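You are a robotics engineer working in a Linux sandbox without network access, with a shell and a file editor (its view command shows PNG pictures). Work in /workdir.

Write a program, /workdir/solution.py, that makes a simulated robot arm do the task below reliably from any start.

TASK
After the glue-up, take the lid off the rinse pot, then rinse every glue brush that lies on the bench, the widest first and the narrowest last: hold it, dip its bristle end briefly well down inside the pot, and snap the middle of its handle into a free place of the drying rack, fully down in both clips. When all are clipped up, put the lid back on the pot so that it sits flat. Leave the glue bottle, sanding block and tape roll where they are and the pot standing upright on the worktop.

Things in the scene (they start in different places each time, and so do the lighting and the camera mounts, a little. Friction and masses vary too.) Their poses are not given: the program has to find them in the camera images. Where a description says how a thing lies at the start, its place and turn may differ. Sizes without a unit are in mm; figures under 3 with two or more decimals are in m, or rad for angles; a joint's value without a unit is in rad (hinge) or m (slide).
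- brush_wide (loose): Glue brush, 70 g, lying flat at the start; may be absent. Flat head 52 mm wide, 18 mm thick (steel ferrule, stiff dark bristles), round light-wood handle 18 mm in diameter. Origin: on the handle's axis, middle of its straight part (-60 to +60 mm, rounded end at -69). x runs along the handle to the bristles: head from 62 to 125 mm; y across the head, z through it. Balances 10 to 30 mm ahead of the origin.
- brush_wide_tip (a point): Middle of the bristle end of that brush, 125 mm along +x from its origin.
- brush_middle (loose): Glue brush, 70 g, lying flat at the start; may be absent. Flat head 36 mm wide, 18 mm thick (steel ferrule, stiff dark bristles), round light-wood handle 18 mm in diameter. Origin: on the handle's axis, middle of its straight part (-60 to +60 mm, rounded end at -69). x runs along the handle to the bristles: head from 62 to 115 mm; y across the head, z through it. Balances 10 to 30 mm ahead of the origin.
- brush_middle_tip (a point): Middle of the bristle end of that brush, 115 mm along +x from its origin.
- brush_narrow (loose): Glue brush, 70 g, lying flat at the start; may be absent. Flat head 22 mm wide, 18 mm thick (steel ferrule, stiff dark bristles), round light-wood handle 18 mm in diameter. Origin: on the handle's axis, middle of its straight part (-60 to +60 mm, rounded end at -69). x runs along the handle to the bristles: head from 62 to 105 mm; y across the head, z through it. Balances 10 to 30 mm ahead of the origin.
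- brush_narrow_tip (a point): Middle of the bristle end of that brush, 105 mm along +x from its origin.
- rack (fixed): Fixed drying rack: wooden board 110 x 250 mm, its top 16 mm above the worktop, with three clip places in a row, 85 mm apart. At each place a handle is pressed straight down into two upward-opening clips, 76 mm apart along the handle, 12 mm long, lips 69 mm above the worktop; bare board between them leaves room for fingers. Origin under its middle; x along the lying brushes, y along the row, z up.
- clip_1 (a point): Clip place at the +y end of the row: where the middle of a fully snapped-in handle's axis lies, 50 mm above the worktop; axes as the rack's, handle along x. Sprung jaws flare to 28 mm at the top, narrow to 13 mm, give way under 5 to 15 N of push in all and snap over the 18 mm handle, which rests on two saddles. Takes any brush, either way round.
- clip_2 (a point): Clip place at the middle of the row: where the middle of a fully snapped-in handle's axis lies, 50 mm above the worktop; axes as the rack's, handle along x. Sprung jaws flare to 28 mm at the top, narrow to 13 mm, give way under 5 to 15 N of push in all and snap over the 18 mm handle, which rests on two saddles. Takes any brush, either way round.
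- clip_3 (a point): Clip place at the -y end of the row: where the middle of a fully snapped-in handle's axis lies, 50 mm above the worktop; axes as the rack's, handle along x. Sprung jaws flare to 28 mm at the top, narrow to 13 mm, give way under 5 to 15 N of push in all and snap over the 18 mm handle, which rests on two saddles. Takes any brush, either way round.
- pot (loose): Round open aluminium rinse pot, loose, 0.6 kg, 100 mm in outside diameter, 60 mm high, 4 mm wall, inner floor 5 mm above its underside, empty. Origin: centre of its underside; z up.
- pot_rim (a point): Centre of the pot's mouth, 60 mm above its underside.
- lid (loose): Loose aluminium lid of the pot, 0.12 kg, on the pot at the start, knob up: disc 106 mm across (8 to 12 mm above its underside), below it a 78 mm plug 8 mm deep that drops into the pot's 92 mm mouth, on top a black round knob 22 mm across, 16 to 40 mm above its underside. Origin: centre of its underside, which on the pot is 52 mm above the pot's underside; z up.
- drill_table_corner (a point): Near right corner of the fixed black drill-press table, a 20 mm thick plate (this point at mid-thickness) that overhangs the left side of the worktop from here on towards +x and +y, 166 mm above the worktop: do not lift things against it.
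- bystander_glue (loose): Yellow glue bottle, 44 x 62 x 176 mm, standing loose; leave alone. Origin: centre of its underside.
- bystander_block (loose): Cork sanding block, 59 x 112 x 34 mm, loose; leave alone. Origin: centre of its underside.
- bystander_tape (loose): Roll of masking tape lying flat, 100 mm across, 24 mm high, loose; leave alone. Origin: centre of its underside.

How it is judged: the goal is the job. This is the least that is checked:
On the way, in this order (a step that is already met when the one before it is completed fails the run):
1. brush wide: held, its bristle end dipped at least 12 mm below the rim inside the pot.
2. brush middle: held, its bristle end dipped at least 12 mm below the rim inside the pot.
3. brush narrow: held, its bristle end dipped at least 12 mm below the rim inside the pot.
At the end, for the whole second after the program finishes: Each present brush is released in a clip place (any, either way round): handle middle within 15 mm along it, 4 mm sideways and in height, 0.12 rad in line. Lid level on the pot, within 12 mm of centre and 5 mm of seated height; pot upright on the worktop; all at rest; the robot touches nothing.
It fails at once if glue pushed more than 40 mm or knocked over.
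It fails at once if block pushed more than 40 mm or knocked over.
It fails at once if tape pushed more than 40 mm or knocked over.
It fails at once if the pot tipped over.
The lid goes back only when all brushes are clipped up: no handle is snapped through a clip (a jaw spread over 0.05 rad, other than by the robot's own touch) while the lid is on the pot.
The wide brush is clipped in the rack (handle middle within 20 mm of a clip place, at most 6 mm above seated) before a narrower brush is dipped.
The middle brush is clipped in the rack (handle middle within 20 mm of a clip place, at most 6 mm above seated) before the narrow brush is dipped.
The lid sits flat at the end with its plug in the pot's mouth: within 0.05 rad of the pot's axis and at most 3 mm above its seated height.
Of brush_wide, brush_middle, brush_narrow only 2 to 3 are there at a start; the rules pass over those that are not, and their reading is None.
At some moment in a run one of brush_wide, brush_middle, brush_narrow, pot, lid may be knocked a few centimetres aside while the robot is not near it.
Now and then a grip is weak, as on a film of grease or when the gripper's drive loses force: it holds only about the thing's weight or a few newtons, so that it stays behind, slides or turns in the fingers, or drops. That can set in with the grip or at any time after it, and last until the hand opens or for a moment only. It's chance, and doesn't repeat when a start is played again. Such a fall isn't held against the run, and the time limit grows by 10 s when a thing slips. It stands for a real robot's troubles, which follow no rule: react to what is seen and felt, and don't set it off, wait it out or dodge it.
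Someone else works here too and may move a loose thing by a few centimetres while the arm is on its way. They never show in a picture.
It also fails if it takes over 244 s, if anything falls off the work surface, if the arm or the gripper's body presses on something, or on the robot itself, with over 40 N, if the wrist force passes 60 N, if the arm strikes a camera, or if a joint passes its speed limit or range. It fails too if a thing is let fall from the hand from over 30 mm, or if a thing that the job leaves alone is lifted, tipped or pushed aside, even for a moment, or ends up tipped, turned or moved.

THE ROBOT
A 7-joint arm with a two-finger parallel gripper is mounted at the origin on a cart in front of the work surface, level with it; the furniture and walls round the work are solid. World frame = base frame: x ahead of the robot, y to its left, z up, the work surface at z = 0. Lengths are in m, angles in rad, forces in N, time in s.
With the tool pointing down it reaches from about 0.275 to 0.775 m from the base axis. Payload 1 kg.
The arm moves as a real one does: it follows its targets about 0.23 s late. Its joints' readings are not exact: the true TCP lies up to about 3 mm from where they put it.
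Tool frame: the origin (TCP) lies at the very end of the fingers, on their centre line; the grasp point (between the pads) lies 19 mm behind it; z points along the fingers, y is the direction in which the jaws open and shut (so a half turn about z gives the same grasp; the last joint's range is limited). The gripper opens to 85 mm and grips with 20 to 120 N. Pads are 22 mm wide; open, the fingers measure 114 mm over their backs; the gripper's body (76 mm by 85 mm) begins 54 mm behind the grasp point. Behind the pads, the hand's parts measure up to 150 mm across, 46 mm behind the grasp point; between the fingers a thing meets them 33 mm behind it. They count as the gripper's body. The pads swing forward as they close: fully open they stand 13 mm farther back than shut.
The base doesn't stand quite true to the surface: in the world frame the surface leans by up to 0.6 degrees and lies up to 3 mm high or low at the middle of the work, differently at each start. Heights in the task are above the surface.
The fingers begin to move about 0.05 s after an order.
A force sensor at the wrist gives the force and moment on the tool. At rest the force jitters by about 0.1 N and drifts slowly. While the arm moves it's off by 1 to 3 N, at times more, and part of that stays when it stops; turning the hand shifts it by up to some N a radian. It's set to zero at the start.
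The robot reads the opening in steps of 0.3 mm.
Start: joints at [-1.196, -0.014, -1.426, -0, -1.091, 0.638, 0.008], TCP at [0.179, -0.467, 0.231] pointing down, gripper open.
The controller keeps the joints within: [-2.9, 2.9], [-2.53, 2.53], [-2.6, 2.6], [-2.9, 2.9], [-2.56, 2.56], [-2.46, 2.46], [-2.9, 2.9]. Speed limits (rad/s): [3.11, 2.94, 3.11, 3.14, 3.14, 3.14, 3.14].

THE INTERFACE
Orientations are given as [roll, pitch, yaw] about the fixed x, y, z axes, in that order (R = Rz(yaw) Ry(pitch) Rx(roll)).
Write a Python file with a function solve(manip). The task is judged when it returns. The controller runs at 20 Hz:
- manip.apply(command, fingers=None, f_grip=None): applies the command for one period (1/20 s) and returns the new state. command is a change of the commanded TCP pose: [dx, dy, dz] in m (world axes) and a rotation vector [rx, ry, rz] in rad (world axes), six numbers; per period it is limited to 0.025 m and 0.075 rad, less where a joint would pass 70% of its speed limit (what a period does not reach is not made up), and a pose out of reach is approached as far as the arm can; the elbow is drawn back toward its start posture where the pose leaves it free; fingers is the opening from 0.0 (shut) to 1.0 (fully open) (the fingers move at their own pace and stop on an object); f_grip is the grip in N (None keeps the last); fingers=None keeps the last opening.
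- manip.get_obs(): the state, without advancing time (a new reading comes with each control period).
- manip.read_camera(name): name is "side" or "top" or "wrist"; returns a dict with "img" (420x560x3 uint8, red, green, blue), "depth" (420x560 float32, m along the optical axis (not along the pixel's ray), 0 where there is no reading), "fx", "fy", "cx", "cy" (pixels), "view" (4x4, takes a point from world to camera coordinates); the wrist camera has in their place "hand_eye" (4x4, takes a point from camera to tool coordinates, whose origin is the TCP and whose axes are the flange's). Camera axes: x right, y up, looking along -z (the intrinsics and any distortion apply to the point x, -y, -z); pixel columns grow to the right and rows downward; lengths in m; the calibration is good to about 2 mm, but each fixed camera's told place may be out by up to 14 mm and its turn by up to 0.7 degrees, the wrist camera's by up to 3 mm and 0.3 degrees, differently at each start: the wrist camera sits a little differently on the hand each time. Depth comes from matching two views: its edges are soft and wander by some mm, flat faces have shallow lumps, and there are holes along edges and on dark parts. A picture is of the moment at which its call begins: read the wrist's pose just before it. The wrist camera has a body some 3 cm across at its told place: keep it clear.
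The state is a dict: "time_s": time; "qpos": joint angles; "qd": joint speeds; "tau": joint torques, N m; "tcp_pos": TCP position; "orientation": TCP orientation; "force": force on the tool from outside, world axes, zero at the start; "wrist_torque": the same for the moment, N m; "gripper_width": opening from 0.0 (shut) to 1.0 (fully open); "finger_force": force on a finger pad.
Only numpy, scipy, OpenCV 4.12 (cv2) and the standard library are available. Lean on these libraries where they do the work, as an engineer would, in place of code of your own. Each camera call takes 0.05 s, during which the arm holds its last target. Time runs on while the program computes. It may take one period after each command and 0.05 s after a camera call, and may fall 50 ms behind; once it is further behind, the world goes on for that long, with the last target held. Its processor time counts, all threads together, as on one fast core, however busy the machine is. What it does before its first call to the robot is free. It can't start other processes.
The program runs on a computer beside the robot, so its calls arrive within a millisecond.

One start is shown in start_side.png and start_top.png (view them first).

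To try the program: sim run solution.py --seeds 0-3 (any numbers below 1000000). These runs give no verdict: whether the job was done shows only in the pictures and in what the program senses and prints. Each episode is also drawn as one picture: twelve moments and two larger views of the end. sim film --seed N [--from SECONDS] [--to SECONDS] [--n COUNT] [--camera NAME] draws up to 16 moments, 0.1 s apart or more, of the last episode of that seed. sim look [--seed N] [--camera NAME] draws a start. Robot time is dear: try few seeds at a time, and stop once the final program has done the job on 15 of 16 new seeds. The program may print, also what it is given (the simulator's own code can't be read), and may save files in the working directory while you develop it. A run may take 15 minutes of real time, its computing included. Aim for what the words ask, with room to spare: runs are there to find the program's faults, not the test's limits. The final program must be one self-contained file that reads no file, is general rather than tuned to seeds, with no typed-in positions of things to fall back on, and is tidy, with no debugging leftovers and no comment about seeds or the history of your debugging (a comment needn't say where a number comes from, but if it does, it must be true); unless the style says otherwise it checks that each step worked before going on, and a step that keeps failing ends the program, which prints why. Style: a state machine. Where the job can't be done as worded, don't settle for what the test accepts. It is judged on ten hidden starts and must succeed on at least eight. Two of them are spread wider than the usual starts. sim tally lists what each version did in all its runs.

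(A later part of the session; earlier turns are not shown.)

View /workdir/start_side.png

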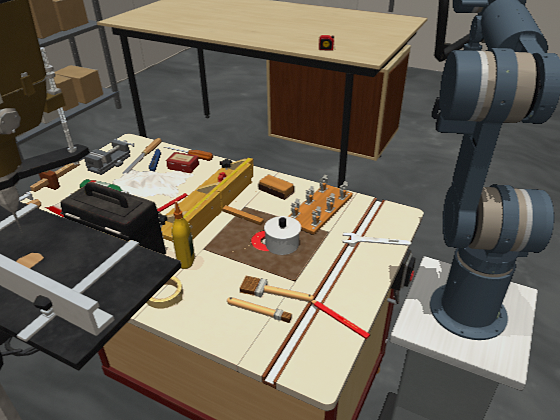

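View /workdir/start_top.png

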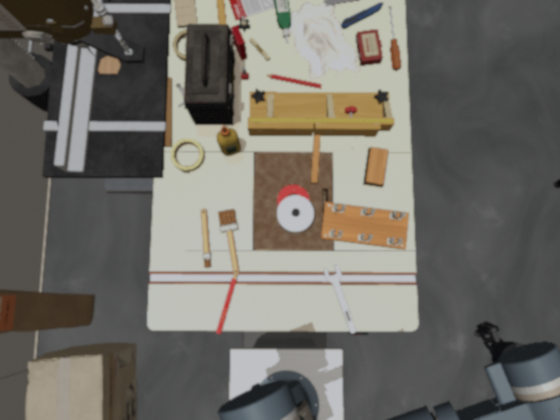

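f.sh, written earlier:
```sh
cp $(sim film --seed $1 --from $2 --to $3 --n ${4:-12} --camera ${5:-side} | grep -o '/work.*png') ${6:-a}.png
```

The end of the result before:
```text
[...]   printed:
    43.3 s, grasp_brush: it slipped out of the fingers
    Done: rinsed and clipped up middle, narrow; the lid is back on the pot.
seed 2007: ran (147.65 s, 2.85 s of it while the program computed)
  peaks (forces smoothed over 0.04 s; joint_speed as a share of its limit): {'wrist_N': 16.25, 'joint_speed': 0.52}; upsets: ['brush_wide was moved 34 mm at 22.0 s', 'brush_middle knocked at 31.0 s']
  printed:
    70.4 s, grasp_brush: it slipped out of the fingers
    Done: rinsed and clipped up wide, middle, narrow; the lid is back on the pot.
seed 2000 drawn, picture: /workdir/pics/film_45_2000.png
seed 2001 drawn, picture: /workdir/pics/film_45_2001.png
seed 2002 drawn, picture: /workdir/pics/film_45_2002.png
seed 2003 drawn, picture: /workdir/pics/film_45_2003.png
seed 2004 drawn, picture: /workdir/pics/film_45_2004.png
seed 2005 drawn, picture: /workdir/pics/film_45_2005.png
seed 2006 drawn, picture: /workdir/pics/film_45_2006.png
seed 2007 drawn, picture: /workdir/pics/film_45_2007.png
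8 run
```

```bash
cd /workdir; sim run solution.py --seeds 2008-2015 | grep -v drawn
```

```bash
cd /workdir; for s in $(seq 2000 2015); do cp $(sim film --seed $s --n 2 --camera top | grep -o '/work.*png') d/e$s.png; done; python3 - <<'E'
import cv2,numpy as np,glob
print(cv2.imread('d/e2000.png').shape)
W=[cv2.resize(cv2.imread(sorted(glob.glob(f'pics/film_*_{s}.png'),key=lambda f:int(f.split('_')[1]))[0])[675:,:600],(400,300)) for s in range(2000,2016)]
cv2.imwrite('m2.png',np.vstack([np.hstack(W[i:i+4]) for i in range(0,16,4)]))
E
```

View /workdir/d/e2000.png

View /workdir/m2.png

```text
seed 2008: ran (130.49 s, 2.64 s of it while the program computed)
  peaks (forces smoothed over 0.04 s; joint_speed as a share of its limit): {'wrist_N': 18.7, 'joint_speed': 0.5}; upsets: ['brush_wide knocked at 9.3 s']
  printed:
    Done: rinsed and clipped up wide, middle, narrow; the lid is back on the pot.
seed 2009: ran (132.14 s, 2.54 s of it while the program computed)
  peaks (forces smoothed over 0.04 s; joint_speed as a share of its limit): {'wrist_N': 16.16, 'joint_speed': 0.52}; upsets: ['brush_wide was moved 31 mm at 30.1 s', 'pot knocked at 39.5 s']
  printed:
    Done: rinsed and clipped up wide, middle, narrow; the lid is back on the pot.
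seed 2010: ran (136.62 s, 2.42 s of it while the program computed)
  peaks (forces smoothed over 0.04 s; joint_speed as a share of its limit): {'wrist_N': 16.35, 'joint_speed': 0.52}; upsets: ['brush_wide knocked at 23.8 s']
  printed:
    Done: rinsed and clipped up wide, middle, narrow; the lid is back on the pot.
seed 2011: ran (113.73 s, 2.58 s of it while the program computed)
  peaks (forces smoothed over 0.04 s; joint_speed as a share of its limit): {'wrist_N': 16.93, 'joint_speed': 0.51}; upsets: ['brush_wide was moved 30 mm at 35.6 s', 'lid knocked at 37.7 s']
  printed:
    94.1 s, grasp_lid: it slipped out of the fingers
    Done: rinsed and clipped up wide, narrow; the lid is back on the pot.
seed 2012: ran (168.66 s, 3.61 s of it while the program computed)
  peaks (forces smoothed over 0.04 s; joint_speed as a share of its limit): {'wrist_N': 16.24, 'joint_speed': 0.52}; upsets: ['pot knocked at 53.1 s']
  printed:
    116.0 s, dip_brush: it slipped out of the fingers
    147.9 s, grasp_lid: it slipped out of the fingers
    Done: rinsed and clipped up wide, middle, narrow; the lid is back on the pot.
seed 2013: ran (144.59 s, 2.54 s of it while the program computed)
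  peaks (forces smoothed over 0.04 s; joint_speed as a share of its limit): {'wrist_N': 16.86, 'joint_speed': 0.52}; upsets: ['brush_wide was moved 24 mm at 26.3 s', 'lid knocked at 34.7 s']
  printed:
    Done: rinsed and clipped up wide, middle, narrow; the lid is back on the pot.
seed 2014: ran (144.94 s, 3.04 s of it while the program computed)
  peaks (forces smoothed over 0.04 s; joint_speed as a share of its limit): {'wrist_N': 16.53, 'joint_speed': 0.52}; upsets: ['brush_wide was moved 28 mm at 21.7 s', 'pot knocked at 43.2 s']
  printed:
    46.3 s, dip_brush: it has shifted in the fingers
    Done: rinsed and clipped up wide, middle, narrow; the lid is back on the pot.
seed 2015: ran (133.23 s, 2.43 s of it while the program computed)
  peaks (forces smoothed over 0.04 s; joint_speed as a share of its limit): {'wrist_N': 15.92, 'joint_speed': 0.55}; upsets: ['brush_wide was moved 31 mm at 27.2 s']
  printed:
    Done: rinsed and clipped up wide, middle, narrow; the lid is back on the pot.
8 run
```

```text
(450, 1200, 3)
```

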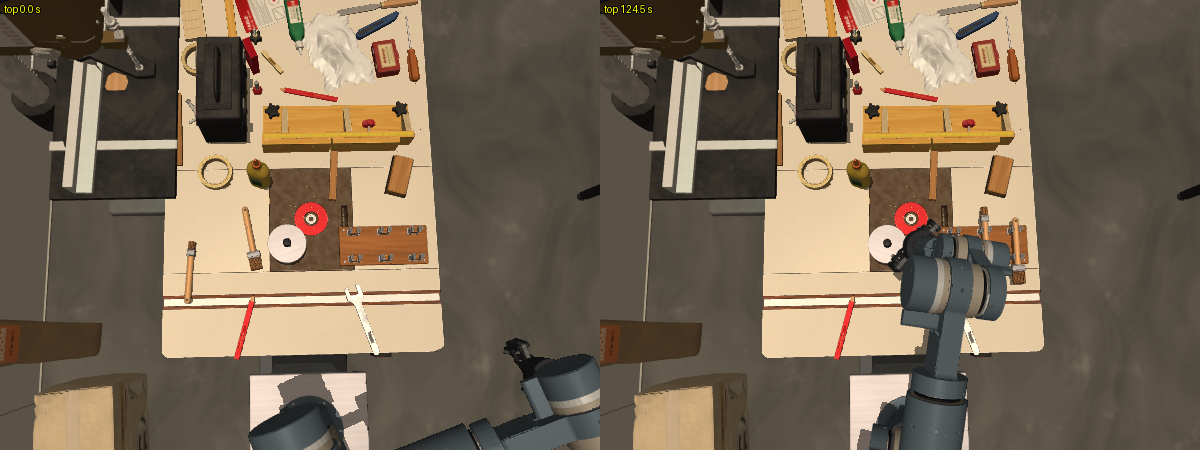

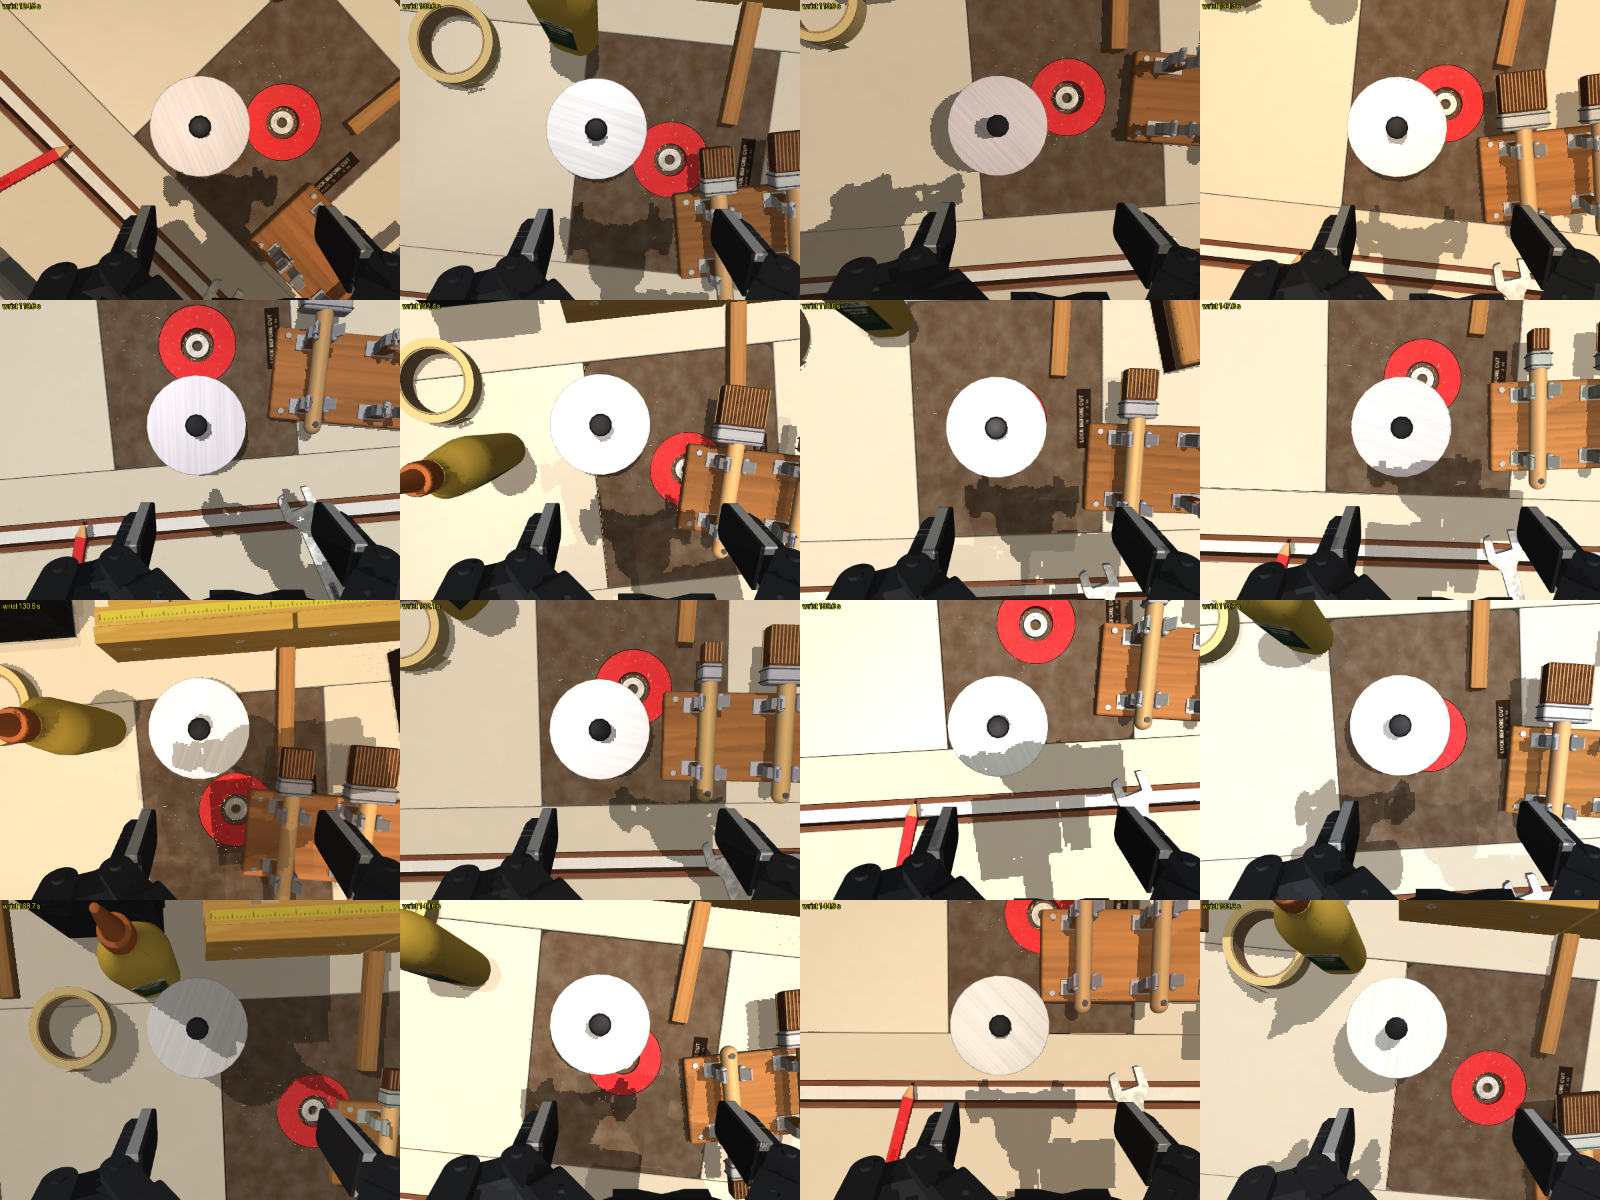

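```bash
cd /workdir; python3 - <<'E'
import cv2,numpy as np
T=[]
for s in range(2000,2016):
    e=cv2.imread(f'd/e{s}.png');a,b=e[120:330,150:460],e[120:330,750:1060];d=cv2.convertScaleAbs(cv2.absdiff(a,b),alpha=3)
    cv2.putText(d,str(s),(2,205),0,.5,(0,255,255));T.append(np.hstack([a,b,d]))
cv2.imwrite('m.png',np.vstack([np.hstack(T[i:i+2]) for i in range(0,16,2)]))
E
sh f.sh 2012 112 132 16 wrist a; sim tally | tail -8
```

View /workdir/m.png

View /workdir/a.png

```text
version 4, dbg.py: 1 runs, on seeds 0; peak wrist force 26 N, highest fall 4 mm, largest shift of a thing to be left alone 0 mm
version 5, dbg.py: 4 runs, on seeds 104,113,116-117; peak wrist force 20 N, highest fall 1 mm, largest shift of a thing to be left alone 0 mm
version 6, dbg.py: 4 runs, on seeds 1-3,104; peak wrist force 20 N, highest fall 4 mm, largest shift of a thing to be left alone 0 mm
version 7, dbg.py: 3 runs, on seeds 0,2-3; peak wrist force 31 N, highest fall 109 mm, largest shift of a thing to be left alone 0 mm
version 8, dbg.py: 4 runs, on seeds 4-7; peak wrist force 18 N, highest fall 91 mm, largest shift of a thing to be left alone 0 mm
version 9, dbg.py: 3 runs, on seeds 4-6; peak wrist force 16 N, highest fall 68 mm, largest shift of a thing to be left alone 0 mm
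version 10, dbg.py: 4 runs, on seeds 4,6,111,114; peak wrist force 17 N, highest fall 68 mm, largest shift of a thing to be left alone 0 mm
version 11, solution.py as it stands: 16 runs, on seeds 2000-2015; peak wrist force 19 N, highest fall 72 mm, largest shift of a thing to be left alone 0 mm
```

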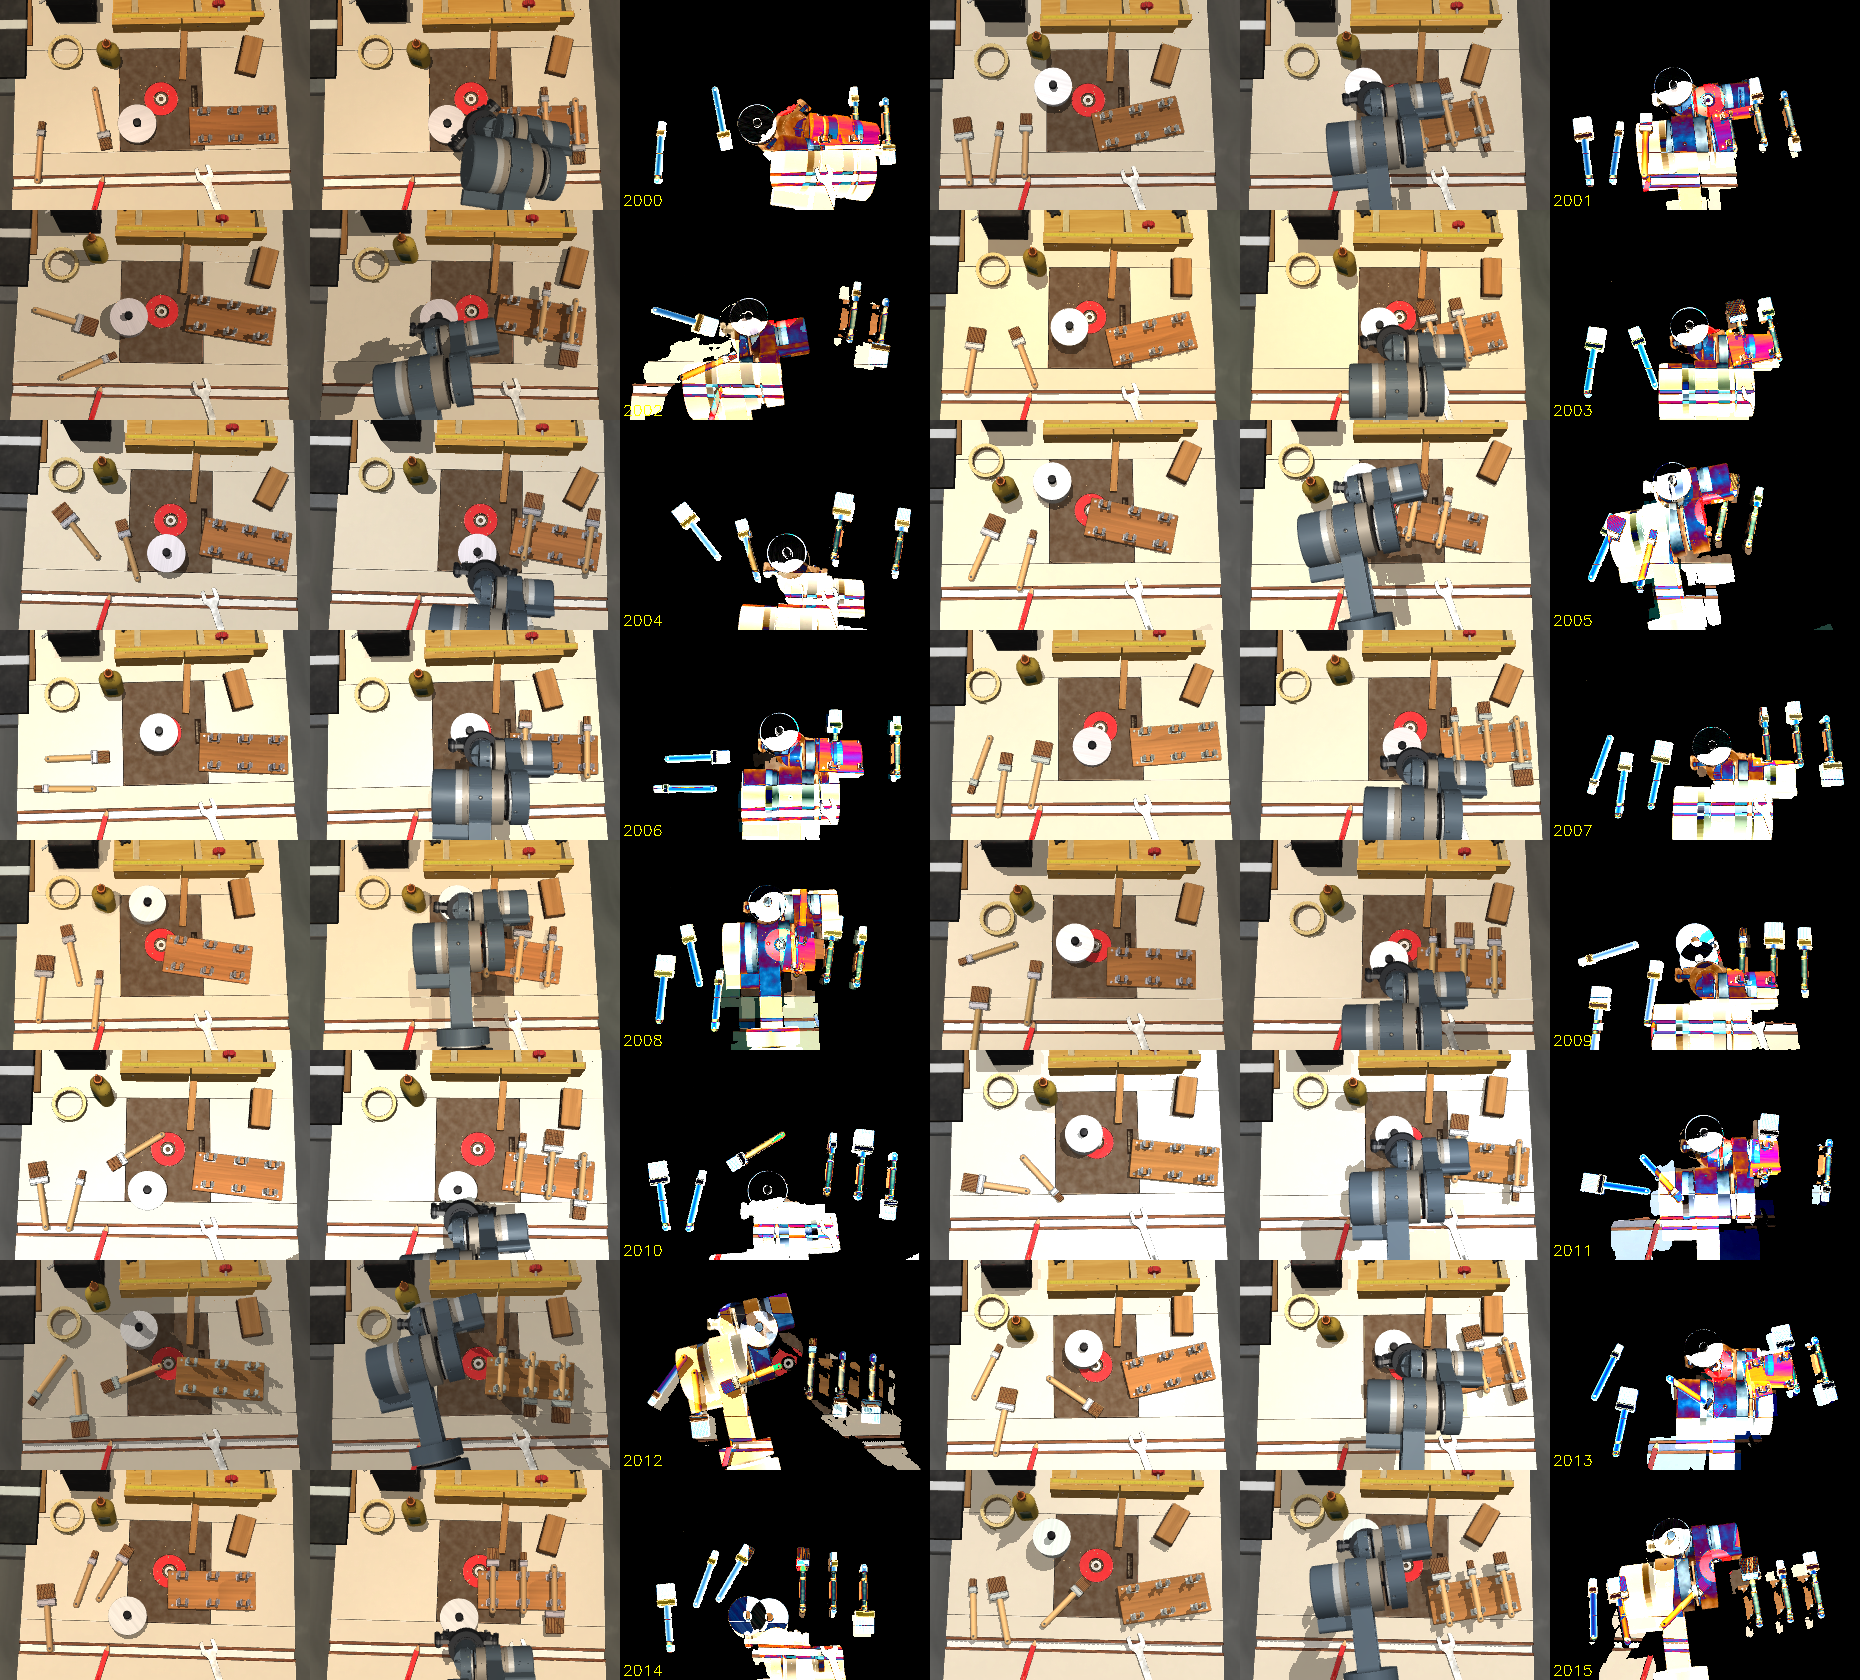

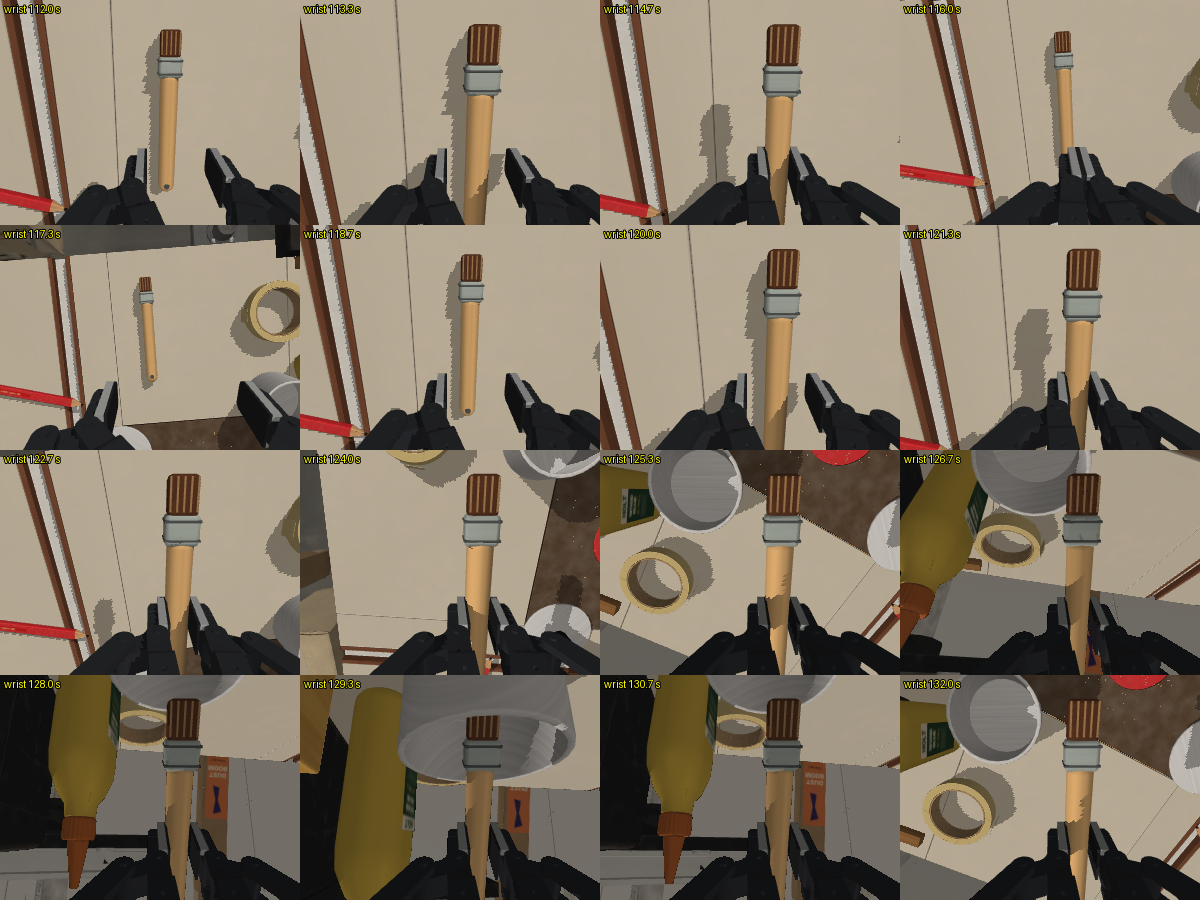

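```bash
cd /workdir; grep -h "grip w" r/*.txt old/*.txt | awk '{print $3}' | sort | uniq -c; grep -n -i "seed\|pickle\|open(\|debug" solution.py; rm -rf r old d __pycache__ dbg*.py inj.py probe*.py t?.py v.py v2.py kin.py ld.py ed.py mont.py *.sh [abcm].png m2.png; ls
```

```text
      1 0.0151
      1 0.0154
     27 0.0157
     43 0.0159
      1 0.0162
     18 0.0202
     13 0.0205
      2 0.0208
      1 0.0367
pics
solution.py
start_side.png
start_top.png
```

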